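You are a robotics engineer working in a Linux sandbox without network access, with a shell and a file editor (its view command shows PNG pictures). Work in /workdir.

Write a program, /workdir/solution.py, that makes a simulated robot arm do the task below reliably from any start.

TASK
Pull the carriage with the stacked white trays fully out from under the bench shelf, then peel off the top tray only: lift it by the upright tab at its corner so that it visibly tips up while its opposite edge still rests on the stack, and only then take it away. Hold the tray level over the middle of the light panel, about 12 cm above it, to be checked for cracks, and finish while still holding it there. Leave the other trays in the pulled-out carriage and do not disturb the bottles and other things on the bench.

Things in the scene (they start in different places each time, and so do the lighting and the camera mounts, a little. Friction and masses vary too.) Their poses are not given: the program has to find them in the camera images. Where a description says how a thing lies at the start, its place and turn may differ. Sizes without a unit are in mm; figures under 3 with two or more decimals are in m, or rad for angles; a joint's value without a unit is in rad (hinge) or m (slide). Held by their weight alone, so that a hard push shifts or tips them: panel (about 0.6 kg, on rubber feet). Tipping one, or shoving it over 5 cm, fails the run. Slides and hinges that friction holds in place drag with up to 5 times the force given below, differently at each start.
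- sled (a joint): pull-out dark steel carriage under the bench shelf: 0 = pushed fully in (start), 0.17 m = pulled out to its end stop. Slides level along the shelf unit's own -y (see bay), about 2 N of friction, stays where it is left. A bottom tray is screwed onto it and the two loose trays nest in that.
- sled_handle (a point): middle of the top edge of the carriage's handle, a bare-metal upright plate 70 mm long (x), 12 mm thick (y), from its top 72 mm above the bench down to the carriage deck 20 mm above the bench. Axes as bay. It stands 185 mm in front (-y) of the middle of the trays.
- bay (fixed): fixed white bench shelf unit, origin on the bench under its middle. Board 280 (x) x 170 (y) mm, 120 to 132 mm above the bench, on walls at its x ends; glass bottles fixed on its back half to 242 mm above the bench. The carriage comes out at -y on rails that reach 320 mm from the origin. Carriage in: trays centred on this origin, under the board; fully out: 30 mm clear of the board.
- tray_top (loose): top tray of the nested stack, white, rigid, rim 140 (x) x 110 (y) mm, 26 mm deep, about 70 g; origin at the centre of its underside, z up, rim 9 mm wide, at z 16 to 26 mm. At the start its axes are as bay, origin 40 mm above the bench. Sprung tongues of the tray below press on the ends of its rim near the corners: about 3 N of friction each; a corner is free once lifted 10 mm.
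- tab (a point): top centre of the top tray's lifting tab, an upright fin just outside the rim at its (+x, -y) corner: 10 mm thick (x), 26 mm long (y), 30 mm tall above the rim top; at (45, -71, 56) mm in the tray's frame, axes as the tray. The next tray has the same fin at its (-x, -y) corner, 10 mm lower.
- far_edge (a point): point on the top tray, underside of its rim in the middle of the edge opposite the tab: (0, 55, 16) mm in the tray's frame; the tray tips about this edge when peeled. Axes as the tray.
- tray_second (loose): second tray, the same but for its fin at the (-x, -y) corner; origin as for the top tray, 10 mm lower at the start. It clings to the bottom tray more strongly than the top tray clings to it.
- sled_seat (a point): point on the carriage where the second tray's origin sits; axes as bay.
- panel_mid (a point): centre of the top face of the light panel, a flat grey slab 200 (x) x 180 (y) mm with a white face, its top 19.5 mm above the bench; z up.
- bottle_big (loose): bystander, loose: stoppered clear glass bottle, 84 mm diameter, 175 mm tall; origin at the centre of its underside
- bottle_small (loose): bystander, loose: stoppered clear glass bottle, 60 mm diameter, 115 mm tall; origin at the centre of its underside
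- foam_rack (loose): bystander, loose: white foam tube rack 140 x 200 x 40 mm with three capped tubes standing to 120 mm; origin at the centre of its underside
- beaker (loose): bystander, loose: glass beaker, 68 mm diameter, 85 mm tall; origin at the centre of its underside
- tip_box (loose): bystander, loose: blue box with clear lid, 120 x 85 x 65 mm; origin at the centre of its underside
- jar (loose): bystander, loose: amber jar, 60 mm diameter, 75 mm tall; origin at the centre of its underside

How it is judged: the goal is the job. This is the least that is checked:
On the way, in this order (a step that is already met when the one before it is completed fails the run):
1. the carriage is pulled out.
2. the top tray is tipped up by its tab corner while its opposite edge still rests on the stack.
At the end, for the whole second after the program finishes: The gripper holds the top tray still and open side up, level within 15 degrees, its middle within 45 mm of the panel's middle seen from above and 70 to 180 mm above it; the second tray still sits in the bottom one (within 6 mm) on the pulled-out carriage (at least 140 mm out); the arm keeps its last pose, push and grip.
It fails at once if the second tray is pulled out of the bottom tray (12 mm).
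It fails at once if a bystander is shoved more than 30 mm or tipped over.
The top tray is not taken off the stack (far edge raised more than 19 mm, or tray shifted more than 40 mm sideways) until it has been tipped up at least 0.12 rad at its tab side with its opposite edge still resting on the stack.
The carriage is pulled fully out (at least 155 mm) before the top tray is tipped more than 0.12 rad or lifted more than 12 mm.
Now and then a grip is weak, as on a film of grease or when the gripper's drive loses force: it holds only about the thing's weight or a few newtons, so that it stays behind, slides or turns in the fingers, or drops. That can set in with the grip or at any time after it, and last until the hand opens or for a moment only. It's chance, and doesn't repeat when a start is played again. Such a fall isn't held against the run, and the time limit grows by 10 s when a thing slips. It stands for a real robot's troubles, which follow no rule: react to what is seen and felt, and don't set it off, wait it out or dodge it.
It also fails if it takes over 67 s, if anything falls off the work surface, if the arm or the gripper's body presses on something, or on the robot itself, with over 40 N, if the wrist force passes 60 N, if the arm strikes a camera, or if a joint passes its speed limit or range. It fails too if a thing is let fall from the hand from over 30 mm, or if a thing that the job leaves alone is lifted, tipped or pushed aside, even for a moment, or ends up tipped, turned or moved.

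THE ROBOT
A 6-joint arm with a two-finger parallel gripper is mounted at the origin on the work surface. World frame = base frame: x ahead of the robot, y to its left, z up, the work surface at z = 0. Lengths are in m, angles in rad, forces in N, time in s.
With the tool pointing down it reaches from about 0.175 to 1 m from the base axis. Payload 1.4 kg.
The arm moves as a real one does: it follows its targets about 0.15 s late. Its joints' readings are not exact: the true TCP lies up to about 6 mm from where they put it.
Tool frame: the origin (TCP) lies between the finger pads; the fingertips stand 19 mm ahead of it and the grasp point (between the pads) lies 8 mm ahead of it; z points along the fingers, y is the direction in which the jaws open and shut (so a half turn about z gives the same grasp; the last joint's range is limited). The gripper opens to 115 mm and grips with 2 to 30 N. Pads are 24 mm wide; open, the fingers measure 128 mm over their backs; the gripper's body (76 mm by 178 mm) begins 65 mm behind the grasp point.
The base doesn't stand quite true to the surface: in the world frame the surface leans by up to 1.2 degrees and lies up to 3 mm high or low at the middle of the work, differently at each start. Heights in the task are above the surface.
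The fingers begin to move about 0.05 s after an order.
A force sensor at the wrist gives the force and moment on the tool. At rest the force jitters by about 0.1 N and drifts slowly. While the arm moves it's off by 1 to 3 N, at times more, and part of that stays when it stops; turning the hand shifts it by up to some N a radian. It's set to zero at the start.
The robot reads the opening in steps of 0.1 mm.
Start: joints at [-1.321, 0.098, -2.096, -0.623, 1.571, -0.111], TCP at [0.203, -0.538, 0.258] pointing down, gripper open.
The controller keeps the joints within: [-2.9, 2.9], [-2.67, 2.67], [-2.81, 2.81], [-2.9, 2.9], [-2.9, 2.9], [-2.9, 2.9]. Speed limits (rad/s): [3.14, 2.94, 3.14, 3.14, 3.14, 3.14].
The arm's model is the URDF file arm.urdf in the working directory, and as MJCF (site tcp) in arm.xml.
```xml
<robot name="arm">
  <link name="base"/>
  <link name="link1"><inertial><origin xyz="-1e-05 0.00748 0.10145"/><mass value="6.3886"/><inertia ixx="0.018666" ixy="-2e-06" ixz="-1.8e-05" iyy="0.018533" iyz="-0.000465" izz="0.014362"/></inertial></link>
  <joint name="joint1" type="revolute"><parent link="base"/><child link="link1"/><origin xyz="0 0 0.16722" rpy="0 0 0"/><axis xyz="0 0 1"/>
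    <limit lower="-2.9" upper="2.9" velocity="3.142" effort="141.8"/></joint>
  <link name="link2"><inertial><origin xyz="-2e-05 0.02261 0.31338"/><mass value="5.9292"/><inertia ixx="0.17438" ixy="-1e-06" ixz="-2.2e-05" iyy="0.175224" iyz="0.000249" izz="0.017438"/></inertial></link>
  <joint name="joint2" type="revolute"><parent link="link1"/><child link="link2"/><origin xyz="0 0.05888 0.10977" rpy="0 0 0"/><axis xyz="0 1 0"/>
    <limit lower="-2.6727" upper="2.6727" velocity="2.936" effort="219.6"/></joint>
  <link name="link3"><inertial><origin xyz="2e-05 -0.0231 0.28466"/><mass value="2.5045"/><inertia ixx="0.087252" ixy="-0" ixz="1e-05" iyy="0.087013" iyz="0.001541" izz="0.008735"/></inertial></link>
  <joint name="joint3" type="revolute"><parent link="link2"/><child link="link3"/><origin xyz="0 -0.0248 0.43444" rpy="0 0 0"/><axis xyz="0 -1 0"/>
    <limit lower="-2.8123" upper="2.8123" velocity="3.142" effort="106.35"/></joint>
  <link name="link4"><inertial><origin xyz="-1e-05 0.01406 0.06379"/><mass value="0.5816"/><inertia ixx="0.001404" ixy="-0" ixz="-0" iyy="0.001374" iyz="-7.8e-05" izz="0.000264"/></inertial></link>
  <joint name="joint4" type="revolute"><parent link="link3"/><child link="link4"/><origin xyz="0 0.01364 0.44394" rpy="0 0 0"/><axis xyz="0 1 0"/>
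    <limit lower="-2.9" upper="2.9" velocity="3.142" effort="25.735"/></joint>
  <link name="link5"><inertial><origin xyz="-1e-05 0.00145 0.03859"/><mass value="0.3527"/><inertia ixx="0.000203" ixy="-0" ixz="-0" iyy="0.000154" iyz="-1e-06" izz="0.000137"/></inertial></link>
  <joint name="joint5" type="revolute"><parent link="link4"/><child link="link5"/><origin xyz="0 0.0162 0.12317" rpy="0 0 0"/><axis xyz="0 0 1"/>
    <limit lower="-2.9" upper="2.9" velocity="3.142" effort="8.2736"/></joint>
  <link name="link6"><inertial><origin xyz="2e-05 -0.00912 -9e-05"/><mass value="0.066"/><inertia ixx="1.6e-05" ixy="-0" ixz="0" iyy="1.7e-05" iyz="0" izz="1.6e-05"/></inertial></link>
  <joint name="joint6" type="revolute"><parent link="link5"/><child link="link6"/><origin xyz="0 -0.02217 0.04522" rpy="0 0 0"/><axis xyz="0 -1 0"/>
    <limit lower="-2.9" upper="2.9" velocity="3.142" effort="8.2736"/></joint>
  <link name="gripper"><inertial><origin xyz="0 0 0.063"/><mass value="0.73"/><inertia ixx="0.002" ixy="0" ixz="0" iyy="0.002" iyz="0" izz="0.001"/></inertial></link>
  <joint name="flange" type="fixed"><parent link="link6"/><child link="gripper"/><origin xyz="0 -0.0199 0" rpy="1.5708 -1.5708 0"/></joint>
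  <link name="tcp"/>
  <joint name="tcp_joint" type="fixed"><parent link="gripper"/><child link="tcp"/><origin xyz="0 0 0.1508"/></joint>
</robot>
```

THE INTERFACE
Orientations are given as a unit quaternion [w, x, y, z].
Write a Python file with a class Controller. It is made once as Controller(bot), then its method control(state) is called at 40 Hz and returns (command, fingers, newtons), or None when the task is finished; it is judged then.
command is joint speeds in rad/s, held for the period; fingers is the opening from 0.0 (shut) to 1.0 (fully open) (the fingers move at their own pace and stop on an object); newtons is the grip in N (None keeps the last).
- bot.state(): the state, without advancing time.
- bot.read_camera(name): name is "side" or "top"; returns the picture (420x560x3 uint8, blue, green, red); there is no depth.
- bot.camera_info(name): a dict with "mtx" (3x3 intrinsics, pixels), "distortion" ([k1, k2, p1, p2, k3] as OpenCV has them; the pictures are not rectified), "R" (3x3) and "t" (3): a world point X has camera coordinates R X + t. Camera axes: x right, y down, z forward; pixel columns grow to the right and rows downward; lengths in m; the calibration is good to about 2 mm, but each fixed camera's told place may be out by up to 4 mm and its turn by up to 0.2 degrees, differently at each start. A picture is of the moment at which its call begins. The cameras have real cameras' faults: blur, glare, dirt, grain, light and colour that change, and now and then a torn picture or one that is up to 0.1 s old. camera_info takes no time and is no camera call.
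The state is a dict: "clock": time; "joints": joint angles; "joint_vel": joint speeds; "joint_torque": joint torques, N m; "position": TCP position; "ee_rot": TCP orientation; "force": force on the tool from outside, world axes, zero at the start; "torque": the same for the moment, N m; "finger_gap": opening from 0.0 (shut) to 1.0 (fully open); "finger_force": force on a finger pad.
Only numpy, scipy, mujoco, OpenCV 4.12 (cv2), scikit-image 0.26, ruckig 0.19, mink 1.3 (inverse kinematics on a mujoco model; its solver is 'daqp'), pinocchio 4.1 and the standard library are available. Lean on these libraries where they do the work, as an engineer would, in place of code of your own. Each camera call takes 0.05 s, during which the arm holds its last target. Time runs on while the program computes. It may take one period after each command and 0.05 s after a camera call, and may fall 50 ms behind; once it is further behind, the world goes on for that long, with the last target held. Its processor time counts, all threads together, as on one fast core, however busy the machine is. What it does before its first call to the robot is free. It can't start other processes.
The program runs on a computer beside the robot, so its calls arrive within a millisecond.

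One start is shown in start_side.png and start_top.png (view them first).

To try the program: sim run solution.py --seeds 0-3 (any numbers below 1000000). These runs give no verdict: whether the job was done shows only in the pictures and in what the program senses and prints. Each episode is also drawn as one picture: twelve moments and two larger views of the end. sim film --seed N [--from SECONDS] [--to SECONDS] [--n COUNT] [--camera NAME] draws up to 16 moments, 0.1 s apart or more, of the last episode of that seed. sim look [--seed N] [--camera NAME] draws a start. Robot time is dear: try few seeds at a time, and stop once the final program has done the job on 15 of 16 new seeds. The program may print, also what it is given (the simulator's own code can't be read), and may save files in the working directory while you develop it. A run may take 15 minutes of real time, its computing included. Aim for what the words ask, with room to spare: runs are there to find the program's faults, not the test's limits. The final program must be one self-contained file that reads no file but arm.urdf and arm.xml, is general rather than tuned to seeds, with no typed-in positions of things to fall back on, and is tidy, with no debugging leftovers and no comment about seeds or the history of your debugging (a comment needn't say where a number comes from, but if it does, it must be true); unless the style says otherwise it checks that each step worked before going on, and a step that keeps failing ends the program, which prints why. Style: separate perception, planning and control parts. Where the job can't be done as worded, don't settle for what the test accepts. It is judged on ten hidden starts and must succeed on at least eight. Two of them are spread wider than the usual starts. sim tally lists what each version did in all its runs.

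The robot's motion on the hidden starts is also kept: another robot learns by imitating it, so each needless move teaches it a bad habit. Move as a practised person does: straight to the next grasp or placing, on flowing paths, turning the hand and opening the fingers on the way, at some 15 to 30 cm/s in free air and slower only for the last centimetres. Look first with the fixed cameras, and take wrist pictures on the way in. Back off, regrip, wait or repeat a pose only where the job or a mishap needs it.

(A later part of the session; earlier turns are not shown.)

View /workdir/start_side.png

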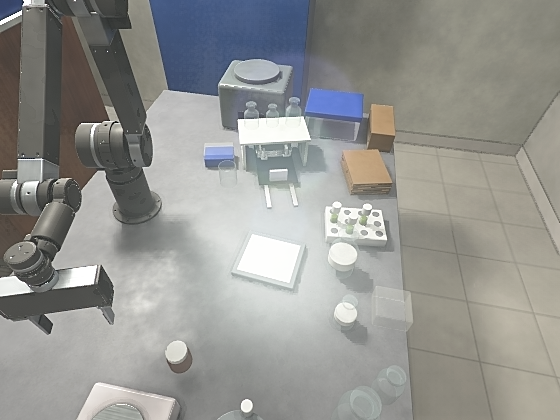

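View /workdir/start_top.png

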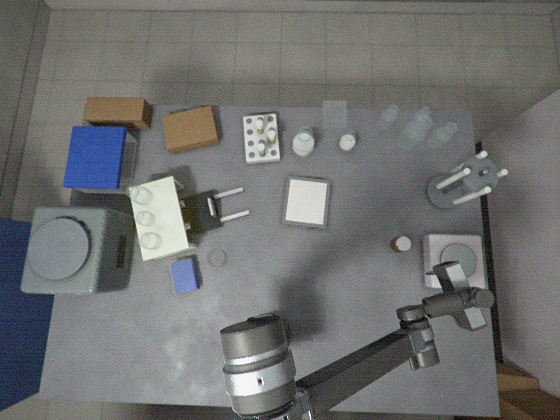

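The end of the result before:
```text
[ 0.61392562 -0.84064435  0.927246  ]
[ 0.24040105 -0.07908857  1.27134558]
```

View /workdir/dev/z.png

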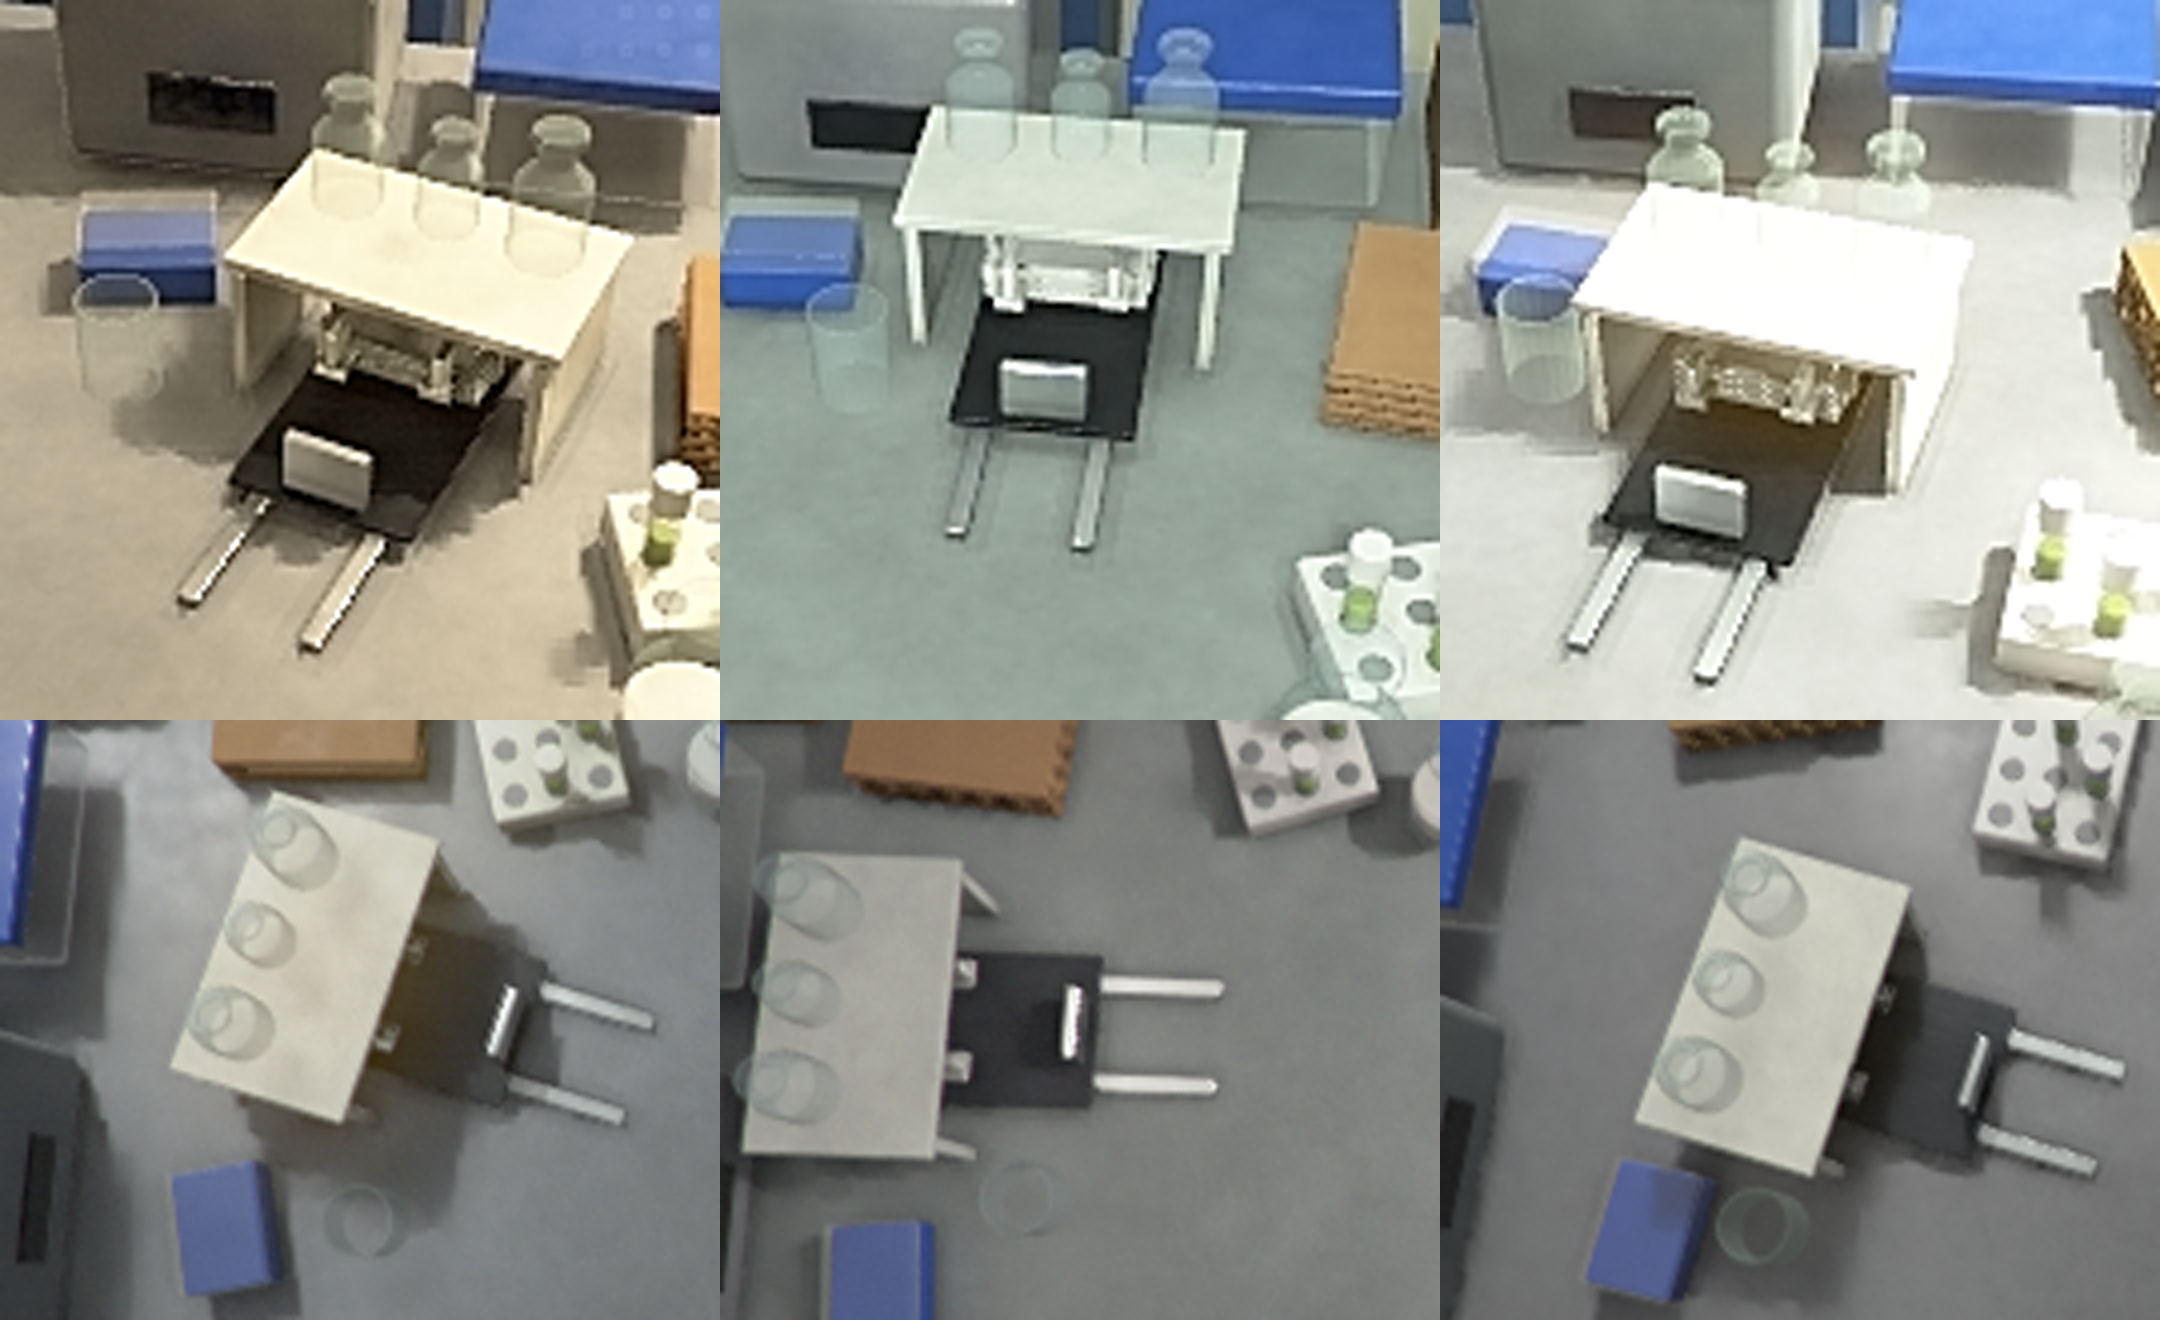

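```bash
cd /workdir; cat > dev/per0.py <<'E'
import numpy as np, cv2, pickle, time
from scipy.spatial.transform import Rotation as Rot
def load(i): return pickle.load(open('/workdir/dev/data/g%02d.pkl'%i,'rb'))
def proj(I,P):
    c=P@I['R'].T+I['t']; x=c[...,0]/c[...,2]; y=c[...,1]/c[...,2]; k1,k2,p1,p2,k3=I['distortion']; r=x*x+y*y
    f=1+r*(k1+r*(k2+r*k3)); u=x*f+2*p1*x*y+p2*(r+2*x*x); v=y*f+p1*(r+2*y*y)+2*p2*x*y
    K=I['mtx']; return np.stack([K[0,0]*u+K[0,2],K[1,1]*v+K[1,2]],-1)
def samp(im,uv): return cv2.remap(im,uv[...,0].astype('f4'),uv[...,1].astype('f4'),cv2.INTER_LINEAR,borderMode=cv2.BORDER_REPLICATE)
def rect(x0,x1,y0,y1,z,s,n=8):
    t=(np.arange(n)+.5)/n;o=[]
    for a in t:
        o+= [[x0+a*(x1-x0),y0,z,0,s],[x0+a*(x1-x0),y1,z,0,-s],[x0,y0+a*(y1-y0),z,s,0],[x1,y0+a*(y1-y0),z,-s,0]]
    return np.array(o)
def coarse(g,I,pts,step=.008):
    xs=np.arange(0,1.1,step);ys=np.arange(-.8,.8,step);X,Y=np.meshgrid(xs,ys,indexing='ij');L={}
    for z in set(pts[:,2]):
        o=samp(cv2.GaussianBlur(g,(0,0),1.5),proj(I,np.stack([X,Y,0*X+z],-1)))
        gy=cv2.Sobel(o,-1,1,0)/8;gx=cv2.Sobel(o,-1,0,1)/8;m=np.hypot(gx,gy)+.03
        L[z]=(np.pad(gx/m,40),np.pad(gy/m,40))
    best=(-1e9,)
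    for a in np.arange(-np.pi,np.pi,np.pi/36):
        R=np.array([[np.cos(a),-np.sin(a)],[np.sin(a),np.cos(a)]]);S=0
        for p in pts:
            i,j=np.round(R@p[:2]/step).astype(int)+40;n=(R@p[3:]).astype('f4');gx,gy=L[p[2]]
            S=S+n[0]*gx[i:i+len(xs),j:j+len(ys)]+n[1]*gy[i:i+len(xs),j:j+len(ys)]
        k=np.unravel_index(S.argmax(),S.shape)
        if S[k]/len(pts)>best[0]:best=(S[k]/len(pts),xs[k[0]],ys[k[1]],a)
    return best
from scipy.optimize import minimize
def fine(g,I,pts,p0):
    gb=cv2.GaussianBlur(g,(0,0),.7)
    def f(p):
        R=Rot.from_euler('z',p[2]).as_matrix();P=pts[:,:3]@R.T+[p[0],p[1],0];N=np.c_[pts[:,3:],0*pts[:,0]]@R.T
        return -np.tanh(2*(samp(gb,proj(I,P+.003*N)[None])-samp(gb,proj(I,P-.003*N)[None]))).mean()
    return minimize(f,p0,method='Nelder-Mead',options=dict(initial_simplex=np.array(p0)+np.vstack([np.zeros(3),np.diag([.004,.004,.03])]),xatol=1e-4)).x
if __name__=='__main__':
    A={};res=[]
    for i in range(16):
        d=load(i);G={c:np.log(np.mean(d[c],(0,3)).astype('f4')+10) for c in('side','top')}
        bp=np.vstack([rect(-.14,.14,-.085,.085,.132,1),rect(-.075,.075,-.2,-.1,.02,-1,3)])
        b=coarse(G['top'],d['info']['top'],bp);b2=fine(G['top'],d['info']['top'],rect(-.14,.14,-.085,.085,.132,1,20),b[1:])
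        pp=rect(-.08,.08,-.07,.07,.0195,1)
        p=coarse(G['top'],d['info']['top'],pp);p2=fine(G['top'],d['info']['top'],rect(-.08,.08,-.07,.07,.0195,1,20),p[1:])
        print(i,np.round(b,3),b2.round(3),np.round(p,3),p2.round(3));res.append((b2,p2))
        for nm,q,z,ex in(('bay',b2,.02,(-.16,.16,-.35,.05)),('pan',p2,.0195,(-.16,.16,-.2,.2))):
            X,Y=np.meshgrid(np.arange(ex[0],ex[1],.0005)[:640],np.arange(ex[3],ex[2],-.0005)[:800])
            P=np.stack([X,Y,0*X+z],-1)@Rot.from_euler('z',q[2]).as_matrix().T+[q[0],q[1],0]
            for c in G: A.setdefault((nm,c),[]).append(samp(G[c],proj(d['info'][c],P)))
    pickle.dump(res,open('dev/res0.pkl','wb'))
    ims=[cv2.normalize(np.mean(v,0),None,0,255,cv2.NORM_MINMAX).astype('u1') for v in A.values()]
    cv2.imwrite('dev/z.png',np.hstack(ims))
E
python3 dev/per0.py
```

View /workdir/dev/z.png

```text
0 [ 0.744  0.448  0.304 -0.   ] [ 0.449  0.303 -0.002] [ 0.85   0.488 -0.424  2.88 ] [ 0.49  -0.423  2.854]
1 [0.73  0.424 0.376 0.524] [0.423 0.379 0.551] [ 0.813  0.52  -0.232 -2.967] [ 0.521 -0.232 -2.966]
2 [0.707 0.472 0.424 0.175] [0.473 0.425 0.124] [ 0.844  0.568 -0.304 -2.88 ] [ 0.572 -0.299 -2.864]
3 [ 0.689  0.528  0.304 -0.262] [ 0.53   0.301 -0.272] [ 0.82   0.544 -0.32  -3.142] [ 0.547 -0.323 -3.113]
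4 [ 0.781  0.528  0.304 -0.349] [ 0.531  0.308 -0.38 ] [ 0.857  0.664 -0.176 -2.967] [ 0.66  -0.174 -2.969]
5 [ 0.698  0.56   0.304 -0.   ] [0.561 0.306 0.037] [ 0.833  0.6   -0.328 -3.054] [ 0.598 -0.328 -3.042]
6 [ 0.702  0.472  0.264 -0.175] [ 0.472  0.263 -0.182] [ 0.855  0.416 -0.28  -3.142] [ 0.421 -0.275 -3.181]
7 [ 0.76   0.48   0.304 -0.349] [ 0.483  0.3   -0.379] [ 0.837  0.56  -0.32   0.262] [ 0.556 -0.317  0.29 ]
8 [ 0.79   0.536  0.336 -0.   ] [ 0.54   0.331 -0.019] [ 0.831  0.48  -0.28   2.967] [ 0.478 -0.276  2.955]
9 [ 0.682  0.568  0.288 -0.262] [ 0.565  0.29  -0.267] [ 0.759  0.496 -0.304  0.175] [ 0.492 -0.301  0.19 ]
10 [ 0.691  0.472  0.24  -0.087] [ 0.466  0.244 -0.058] [ 0.844  0.664 -0.216 -2.967] [ 0.661 -0.21  -2.996]
11 [ 0.759  0.504  0.432 -0.   ] [ 0.502  0.427 -0.025] [ 0.832  0.432 -0.312 -0.175] [ 0.431 -0.308 -0.146]
12 [ 0.684  0.568  0.288 -0.524] [ 0.564  0.289 -0.5  ] [ 0.627  0.808  0.056 -2.88 ] [ 0.807  0.059 -2.851]
13 [ 0.645  0.496  0.384 -0.   ] [0.497 0.383 0.017] [ 0.836  0.408 -0.224 -0.   ] [ 0.41  -0.219 -0.032]
14 [ 0.759  0.496  0.256 -0.262] [ 0.494  0.256 -0.251] [ 0.753  0.608 -0.24   0.175] [ 0.601 -0.236  0.143]
15 [ 0.7    0.496  0.312 -0.436] [ 0.499  0.313 -0.395] [ 0.835  0.44  -0.184 -2.88 ] [ 0.437 -0.184 -2.88 ]
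```

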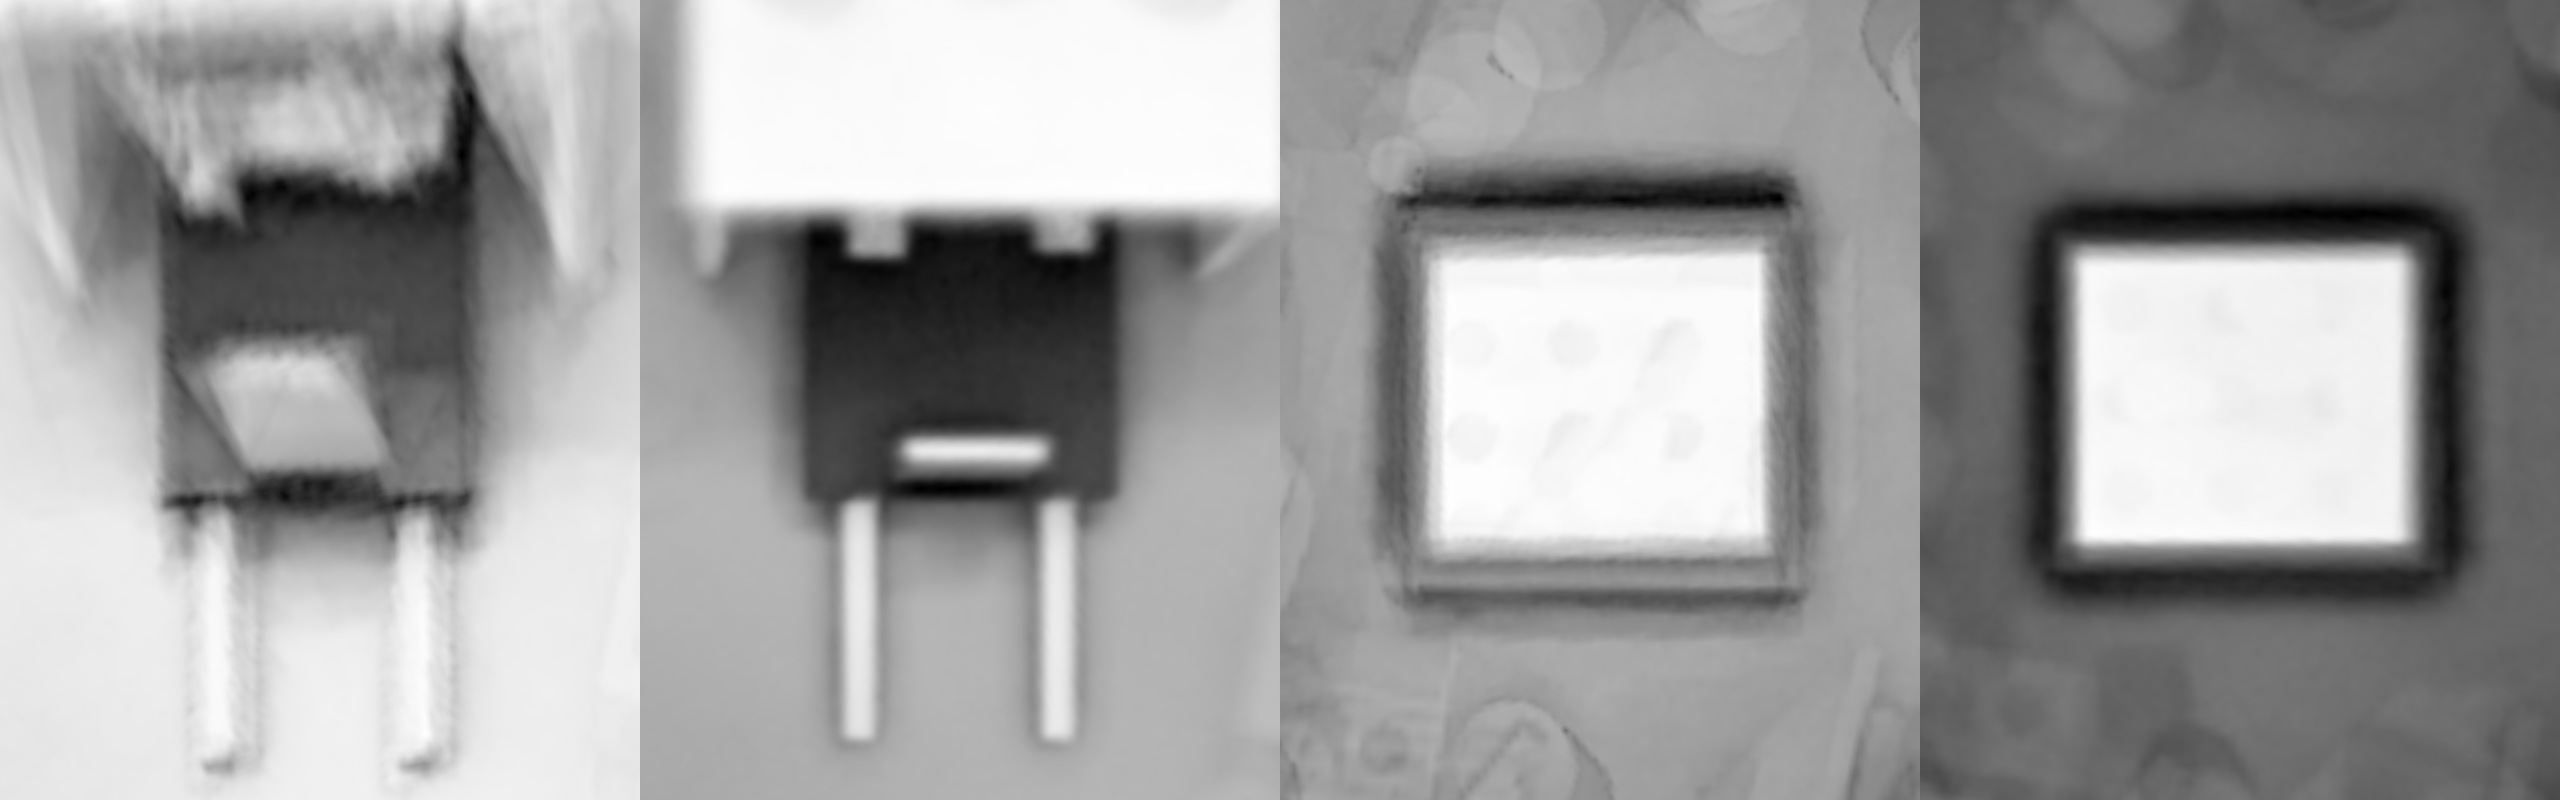

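```bash
cd /workdir; cat > dev/p_percep.py <<'E'
# ----------------------------------------------------------------------------
# Perception
# ----------------------------------------------------------------------------

class View:
    """A grey picture together with the calibration of its camera."""

    def __init__(self, name, info, frames):
        self.name = name
        self.info = info
        self.centre = -info["R"].T @ info["t"]
        greys = [cv2.cvtColor(f, cv2.COLOR_BGR2GRAY) for f in frames]
        self.grey = cv2.GaussianBlur(np.median(greys, axis=0).astype(np.float32), (0, 0), 0.6)

    def project(self, points):
        """Pixels of world points; unlike cv2.projectPoints it computes no Jacobian."""
        cam = points @ self.info["R"].T + self.info["t"]
        x, y = cam[..., 0] / cam[..., 2], cam[..., 1] / cam[..., 2]
        k1, k2, p1, p2, k3 = self.info["distortion"]
        r2 = x * x + y * y
        radial = 1 + r2 * (k1 + r2 * (k2 + r2 * k3))
        u = x * radial + 2 * p1 * x * y + p2 * (r2 + 2 * x * x)
        v = y * radial + 2 * p2 * x * y + p1 * (r2 + 2 * y * y)
        mtx = self.info["mtx"]
        return np.stack([mtx[0, 0] * u + mtx[0, 2], mtx[1, 1] * v + mtx[1, 2]], axis=-1)

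    def sample(self, pixels, image=None):
        return cv2.remap(self.grey if image is None else image, pixels.astype(np.float32), None,
                         cv2.INTER_LINEAR, borderMode=cv2.BORDER_REPLICATE)


class Edges:
    """Points on a thing's edges, each with the edge's direction and its brighter side."""

    def __init__(self, rows):
        self.rows = np.asarray(rows, float).reshape(-1, 9)
        self.points, self.along, self.bright = np.split(self.rows, 3, axis=1)

    def __add__(self, other):
        return Edges(np.vstack([self.rows, other.rows]))

    def __len__(self):
        return len(self.rows)

    @staticmethod
    def line(a, b, bright, spacing=0.012):
        a, b = np.array(a, float), np.array(b, float)
        n = max(2, round(norm(b - a) / spacing))
        return Edges([[*(a + (b - a) * (i + 0.5) / n), *unit(b - a), *bright] for i in range(n)])

    @staticmethod
    def rectangle(x0, x1, y0, y1, z, inside=1, sides="lrfb", spacing=0.012):
        """Level outline; inside is +1 for a bright and -1 for a dark rectangle."""
        lines = {"l": ((x0, y0, z), (x0, y1, z), (inside, 0, 0)),
                 "r": ((x1, y0, z), (x1, y1, z), (-inside, 0, 0)),
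                 "f": ((x0, y0, z), (x1, y0, z), (0, inside, 0)),
                 "b": ((x0, y1, z), (x1, y1, z), (0, -inside, 0))}
        return sum((Edges.line(*lines[s], spacing) for s in sides), Edges([]))


def bay_edges():
    """The shelf unit's edges, with the carriage pushed in, as each camera sees them."""
    board = (-0.14, 0.14, -0.085, 0.085, 0.132)
    deck = Edges.rectangle(-0.078, 0.078, -0.2, -0.11, 0.02, inside=-1, sides="lr")
    rails = sum((Edges.rectangle(x - 0.008, x + 0.008, -0.32, -0.21, 0.01, sides="lr", spacing=0.02)
                 for x in (-0.05, 0.05)), Edges([]))
    handle_back = Edges.line((-0.03, -0.179, 0.072), (0.03, -0.179, 0.072), (0, -1, 0), 0.008)
    handle_foot = Edges.line((-0.03, -0.191, 0.02), (0.03, -0.191, 0.02), (0, 0, 1), 0.008)
    handle_ends = sum((Edges.line((x, -0.185, 0.028), (x, -0.185, 0.068), (-np.sign(x), 0, 0), 0.008)
                       for x in (-0.035, 0.035)), Edges([]))
    return {"top": Edges.rectangle(*board) + deck + rails + handle_back,
            "side": (Edges.rectangle(*board, sides="lrb") + deck + rails
                     + handle_back + handle_foot + handle_ends)}


def panel_edges():
    face = Edges.rectangle(-0.085, 0.085, -0.075, 0.075, PANEL_TOP)
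    return {"top": face, "side": face}


def find_edges(view, edges, pose, reach):
    """Look up to reach pixels across each projected edge point for a step of the right sign.

    Returns the pixels found, the unit normals and the steps' contrasts.
    """
    world = pose.apply(edges.points)
    pixels = view.project(world)
    along = view.project(world + 0.002 * pose.turn(edges.along)) - pixels
    normal = np.stack([-along[:, 1], along[:, 0]], axis=1) / (norm(along, axis=1)[:, None] + 1e-9)
    to_bright = view.project(world + 0.002 * pose.turn(edges.bright)) - pixels
    normal *= np.sign(np.sum(normal * to_bright, axis=1))[:, None]
    offsets = np.arange(-reach - 1.25, reach + 1.3, 0.25)
    profile = view.sample(pixels[:, None] + offsets[None, :, None] * normal[:, None])
    step = profile[:, 8:] - profile[:, :-8]
    best = step.argmax(axis=1)
    rows = np.arange(len(best))
    inner = np.clip(best, 1, step.shape[1] - 2)
    before, peak, after = (step[rows, inner + k] for k in (-1, 0, 1))
    shift = np.clip(0.5 * (after - before) / np.maximum(2 * peak - before - after, 1e-3), -1, 1)
    level = 0.5 * (profile[rows, inner] + profile[rows, inner + 8]) + 10
    contrast = np.where(best == inner, np.maximum(peak, 0) / level, 0)
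    return pixels + (offsets[4 + inner] + 0.25 * shift)[:, None] * normal, normal, contrast


def edge_support(views, model, pose):
    """How much of the model (0 to 1) is seen at this pose, in the mean over the cameras."""
    return float(np.mean([np.tanh(find_edges(v, model[v.name], pose, 1.25)[2] / 0.1).mean() for v in views]))


def fit_edges(views, model, make_pose, spread, reaches=(4, 2.5, 1.5)):
    """Fit make_pose(x) to the pictures, with x near zero as far as spread says.

    Each camera may also be out by a small shift. Returns the pose and its edge support.
    """
    n = len(spread)
    scale = np.r_[spread, np.full(2 * len(views), CAMERA_SHIFT_PX)]
    x = np.zeros(len(scale))

    def misfits(x, found):
        pose = make_pose(x[:n])
        return np.concatenate([
            np.sum((v.project(pose.apply(model[v.name].points)) + shift - pixels) * normal, axis=1)
            for v, shift, (pixels, normal, _) in zip(views, x[n:].reshape(-1, 2), found)])

    for reach in reaches:
        shifted = [v.shifted(s) for v, s in zip(views, x[n:].reshape(-1, 2))]
        found = [find_edges(v, model[v.name], make_pose(x[:n]), reach) for v in shifted]
        trust = np.tanh(np.concatenate([f[2] for f in found]) / 0.15)

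        def residuals(x):
            r = misfits(x, found)
            robust = np.sign(r) * np.sqrt(np.log1p((r / (0.3 * reach)) ** 2)) * 0.3 * reach
            return np.r_[trust * robust, x / scale]

        x = least_squares(residuals, x, x_scale=scale, method="lm", xtol=1e-3, ftol=1e-3).x
    shifted = [v.shifted(s) for v, s in zip(views, x[n:].reshape(-1, 2))]
    pose = make_pose(x[:n])
    return pose, edge_support(shifted, model, pose)


def search_bench(view, edges, yaws, count):
    """The best few level poses on the bench for an outline, by matching gradient directions."""
    cell, pad = 0.008, 32
    xs, ys = np.arange(0.1, 1.0, cell), np.arange(-0.8, 0.8, cell)
    grid = np.stack(np.meshgrid(xs, ys, [0.0], indexing="ij"), axis=-1)[:, :, 0]
    smooth = cv2.GaussianBlur(np.log(view.grey + 10), (0, 0), 1.3)
    gradients = {}
    for z in np.unique(edges.points[:, 2]):
        plan = view.sample(view.project(grid + [0, 0, z]), smooth)
        g = np.stack([cv2.Sobel(plan, -1, 0, 1), cv2.Sobel(plan, -1, 1, 0)]) / 8
        gradients[z] = np.pad(g / (norm(g, axis=0) + 0.03), ((0, 0), (pad, pad), (pad, pad)))
    scores = np.zeros((len(yaws), len(xs), len(ys)), np.float32)
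    for score, yaw in zip(scores, yaws):
        turned = Pose.level((0, 0, 0), yaw)
        cells = np.round(turned.apply(edges.points)[:, :2] / cell).astype(int) + pad
        for (i, j), z, (bx, by, _) in zip(cells, edges.points[:, 2], turned.turn(edges.bright).tolist()):
            gx, gy = gradients[z][:, i:i + len(xs), j:j + len(ys)]
            score += bx * gx + by * gy
    best = scores.max(axis=0)
    peaks = peak_local_max(best, min_distance=4, num_peaks=count, exclude_border=False)
    return [Pose.level((xs[i], ys[j], 0), yaws[scores[:, i, j].argmax()]) for i, j in peaks]


def fit_standing(views, model, guess):
    """Refine the pose of a thing that stands on the slightly leaning bench."""
    def make_pose(x):
        return Pose(guess.p + x[:3], Rotation.from_rotvec(x[3:]).as_matrix() @ guess.R)
    return fit_edges(views, model, make_pose, [0.05, 0.05, 0.004, 0.006, 0.006, 0.3])


def locate(views, model, outline, yaws):
    """Search the top picture for the outline and keep the candidate both cameras support best."""
    top = next(v for v in views if v.name == "top")
    fits = [fit_standing(views, model, guess) for guess in search_bench(top, outline, yaws, 3)]
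    return max(fits, key=lambda fit: fit[1])


def locate_bay(views):
    outline = (Edges.rectangle(-0.14, 0.14, -0.085, 0.085, 0.132, spacing=0.035)
               + Edges.rectangle(-0.078, 0.078, -0.2, -0.11, 0.02, -1, "lrf", spacing=0.03))
    return locate(views, bay_edges(), outline, np.radians(np.arange(0, 360, 5)))


def locate_panel(views):
    outline = Edges.rectangle(-0.085, 0.085, -0.075, 0.075, PANEL_TOP, spacing=0.025)
    return locate(views, panel_edges(), outline, np.radians(np.arange(0, 180, 6)))


E
python3 - <<'E'
p='/workdir/dev/p_percep.py';s=open(p).read()
s=s.replace('''        self.centre = -info["R"].T @ info["t"]
''','''        self.centre = -info["R"].T @ info["t"]
        self.shift = np.zeros(2)
''').replace('''mtx[1, 1] * v + mtx[1, 2]], axis=-1)
''','''mtx[1, 1] * v + mtx[1, 2]], axis=-1) + self.shift

    def shifted(self, pixels):
        """The same view with its calibration corrected by so many pixels."""
        view = copy.copy(self)
        view.shift = self.shift + pixels
        return view
''')
open(p,'w').write(s)
E
cat > dev/p_head.py <<'E'
"""Pull out the carriage, peel off the top tray and hold it over the light panel.

Perception fits edge models to the two fixed cameras' pictures, planning turns the
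poses into hand paths, control follows them and yields to contact forces, and the
task strings the steps together and checks each of them.
"""
import copy
from collections import deque

import cv2
import mink
import mujoco
import numpy as np
from numpy.linalg import norm
from scipy.interpolate import BPoly
from scipy.optimize import least_squares
from scipy.spatial.transform import Rotation
from skimage.feature import peak_local_max

cv2.setNumThreads(1)

DT = 0.025
CAMERAS = ("top", "side")
CAMERA_SHIFT_PX = 0.8
X, Y, Z = np.eye(3)

# The scene, in each thing's own frame (m).
HANDLE_TOP = np.array([0.0, -0.185, 0.072])
HANDLE_THICKNESS = 0.012
SLED_TRAVEL = 0.17
TRAY_ON_STACK = 0.04
TAB_TOP = np.array([0.045, -0.071, 0.056])
TAB_THICKNESS = 0.01
FAR_EDGE = np.array([0.0, 0.055, 0.016])
PANEL_TOP = 0.0195

# The gripper (m).
FULL_OPENING = 0.115
FINGERTIP = 0.019


def unit(v):
    return v / norm(v)


class Pose:
    """A position p and a rotation matrix R."""

    def __init__(self, p, R):
        self.p, self.R = np.array(p, float), np.array(R, float)

    @staticmethod
    def level(p, yaw):
        return Pose(p, Rotation.from_rotvec(yaw * Z).as_matrix())

    def apply(self, points):
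        return points @ self.R.T + self.p

    def turn(self, vectors):
        return vectors @ self.R.T

    def __matmul__(self, other):
        return Pose(self.apply(other.p), self.R @ other.R)

    def inverse(self):
        return Pose(-self.R.T @ self.p, self.R.T)

    def moved(self, offset):
        return Pose(self.p + offset, self.R)

    def swung(self, pivot, rotvec):
        """This pose turned about an axis through pivot."""
        R = Rotation.from_rotvec(rotvec).as_matrix()
        return Pose(pivot + R @ (self.p - pivot), R @ self.R)


E
cat > dev/tp.py <<'E'
import pickle,time,sys
exec(open('dev/p_head.py').read()+open('dev/p_percep.py').read())
tiles=[]
for i in range(16):
    d=pickle.load(open('dev/data/g%02d.pkl'%i,'rb'))
    t=time.process_time()
    V=[View(c,d['info'][c],d[c][:3]) for c in CAMERAS]
    b,sb=locate_bay(V);p,sp=locate_panel(V);t=time.process_time()-t
    rv=lambda P:Rotation.from_matrix(P.R).as_euler('xyz').round(3)
    b1,_=fit_standing(V[:1],bay_edges(),b);b2,_=fit_standing(V[1:],bay_edges(),b)
    print(i,'%.2fs'%t,b.p.round(4),rv(b),'%.2f'%sb,p.p.round(3),rv(p),'%.2f'%sp,((b1.apply(HANDLE_TOP)-b2.apply(HANDLE_TOP))*1e3).round(1),(rv(b1)-rv(b2))[2].round(3))
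    if i in(0,2,4,9,12,13):
      col=[]
      for v in V:
        c=v.project(b.apply(np.array([0,-.1,.05]))).astype(int)-60
        im=cv2.resize(v.grey[c[1]:c[1]+120,c[0]:c[0]+120].astype('u1'),None,fx=3.5,fy=3.5,interpolation=cv2.INTER_CUBIC);im=cv2.cvtColor(im,cv2.COLOR_GRAY2BGR)
        for q in v.project(b.apply(bay_edges()[v.name].points)): cv2.circle(im,tuple(((q-c+.5)*3.5-.5).round().astype(int)),1,(0,0,255),-1)
        col.append(im)
      tiles.append(np.vstack(col))
cv2.imwrite('dev/z.png',np.hstack(tiles))
E
OMP_NUM_THREADS=1 python3 dev/tp.py
```

View /workdir/dev/z.png

```text
0 0.84s [0.4454 0.3025 0.0042] [ 0.004  0.    -0.001] 0.89 [ 0.483 -0.427 -0.001] [-1.000e-03 -0.000e+00  2.859e+00] 1.00 [ 5.  -0.2 -0.1] -0.007
1 0.81s [4.233e-01 3.776e-01 1.000e-04] [0.004 0.001 0.548] 0.91 [ 0.521 -0.241 -0.004] [0.001 0.    0.173] 0.98 [-5.1  9.4  2.8] 0.003
2 0.84s [0.4713 0.422  0.0077] [ 0.004 -0.001  0.127] 0.81 [ 0.571 -0.305 -0.002] [ 0.001 -0.     0.281] 0.78 [-0.9  3.2 -0.4] -0.001
3 0.78s [ 0.5314  0.3022 -0.0019] [ 0.003 -0.006 -0.27 ] 0.94 [ 0.546 -0.319 -0.002] [-0.001 -0.001  0.056] 1.00 [-1.6 -2.6  3.1] -0.002
4 0.87s [0.5302 0.308  0.0009] [ 0.001  0.003 -0.379] 0.99 [ 0.664 -0.176  0.   ] [0.   0.   0.17] 1.00 [ 0.9 -0.4 -1.5] -0.001
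5 0.94s [0.5587 0.3064 0.0033] [ 0.003 -0.001  0.04 ] 0.89 [ 0.603 -0.331 -0.001] [ 0.    -0.001  0.101] 1.00 [ 1.  -2.   1.2] -0.006
6 0.98s [0.4717 0.2631 0.0044] [ 0.005  0.    -0.18 ] 0.92 [ 0.417 -0.278 -0.001] [ 0.001 -0.001 -0.029] 1.00 [ 0.5 -2.6 -0.4] -0.005
7 0.98s [0.4846 0.2999 0.0034] [ 0.     0.004 -0.379] 0.96 [ 0.563 -0.318  0.001] [0.    0.001 0.285] 1.00 [-5.4 -2.  -0.2] 0.005
8 0.54s [ 5.392e-01  3.305e-01 -4.000e-04] [-0.001 -0.001 -0.02 ] 0.98 [ 0.481 -0.282 -0.001] [ 0.000e+00 -1.000e-03  2.956e+00] 1.00 [0.7 1.3 3.5] 0.004
9 0.55s [0.5606 0.2901 0.0007] [-0.003  0.001 -0.268] 0.87 [ 0.494 -0.305  0.001] [-0.002 -0.     0.202] 0.96 [ 7.6 -0.7  2.4] 0.001
10 0.59s [0.4644 0.2455 0.0049] [ 0.003  0.002 -0.058] 0.95 [ 0.664 -0.21   0.001] [0.001 0.001 0.148] 1.00 [ 1.9 -7.5 -0.5] -0.003
11 0.57s [ 0.4996  0.4282 -0.0007] [ 0.001 -0.002 -0.021] 0.99 [ 0.433 -0.314  0.002] [0.000e+00 1.000e-03 2.999e+00] 1.00 [ 6.7 -3.   2.8] -0.002
12 0.63s [ 5.675e-01  2.893e-01 -2.000e-04] [ 0.001 -0.001 -0.496] 0.93 [ 0.394 -0.348 -0.   ] [ 0.   -0.    3.01] 0.83 [-6.8 -1.6  0.3] 0.003
13 0.56s [0.4934 0.3812 0.0031] [0.003 0.003 0.017] 0.89 [ 0.402 -0.223  0.002] [-0.     0.    -0.038] 0.98 [ 5.4  3.5 -1.4] 0.002
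14 0.61s [ 0.4957  0.2541 -0.0022] [-0.    -0.002 -0.248] 0.90 [ 0.607 -0.242 -0.001] [-0.    -0.     0.145] 0.79 [-2.1  7.6  0.4] 0.009
15 0.56s [0.499  0.312  0.0025] [ 0.002  0.001 -0.395] 0.91 [ 0.44  -0.188 -0.003] [ 0.002 -0.     0.264] 1.00 [-1.9  2.8 -0. ] 0.002
```

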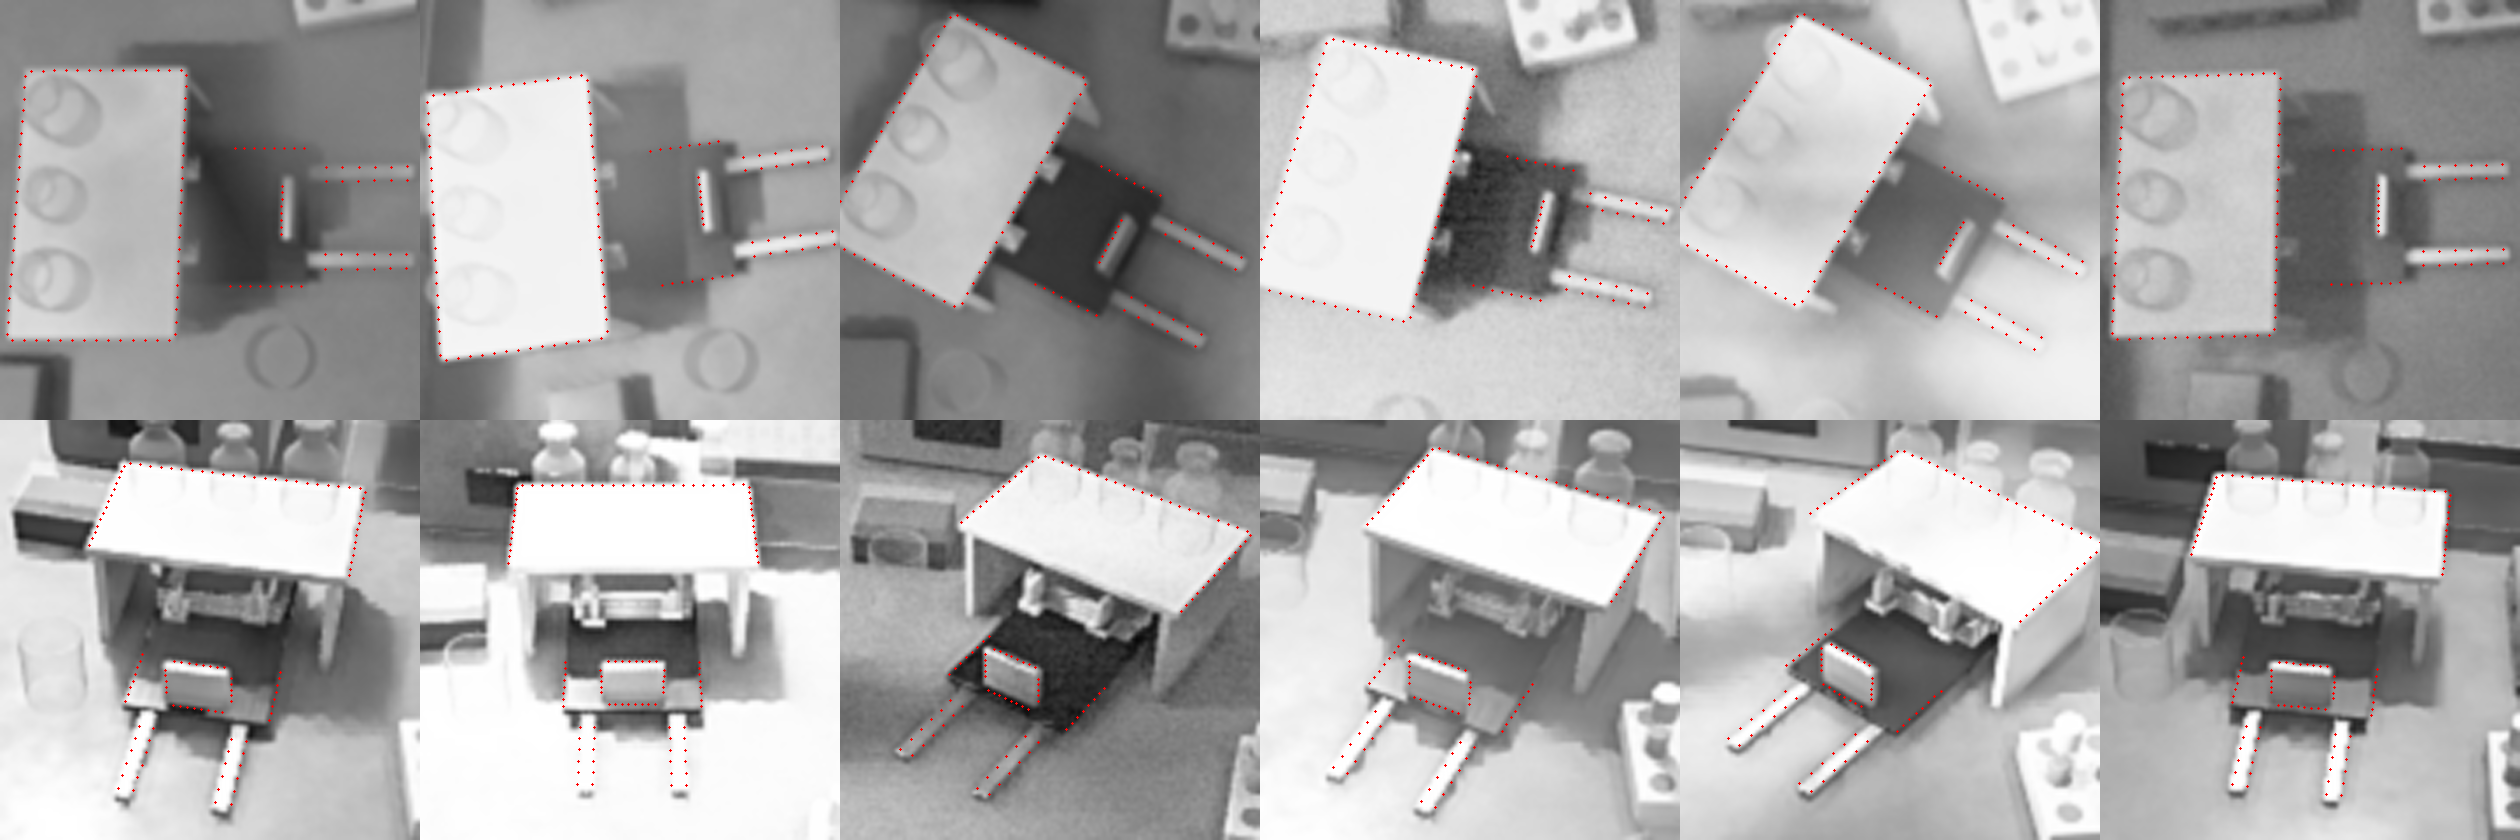

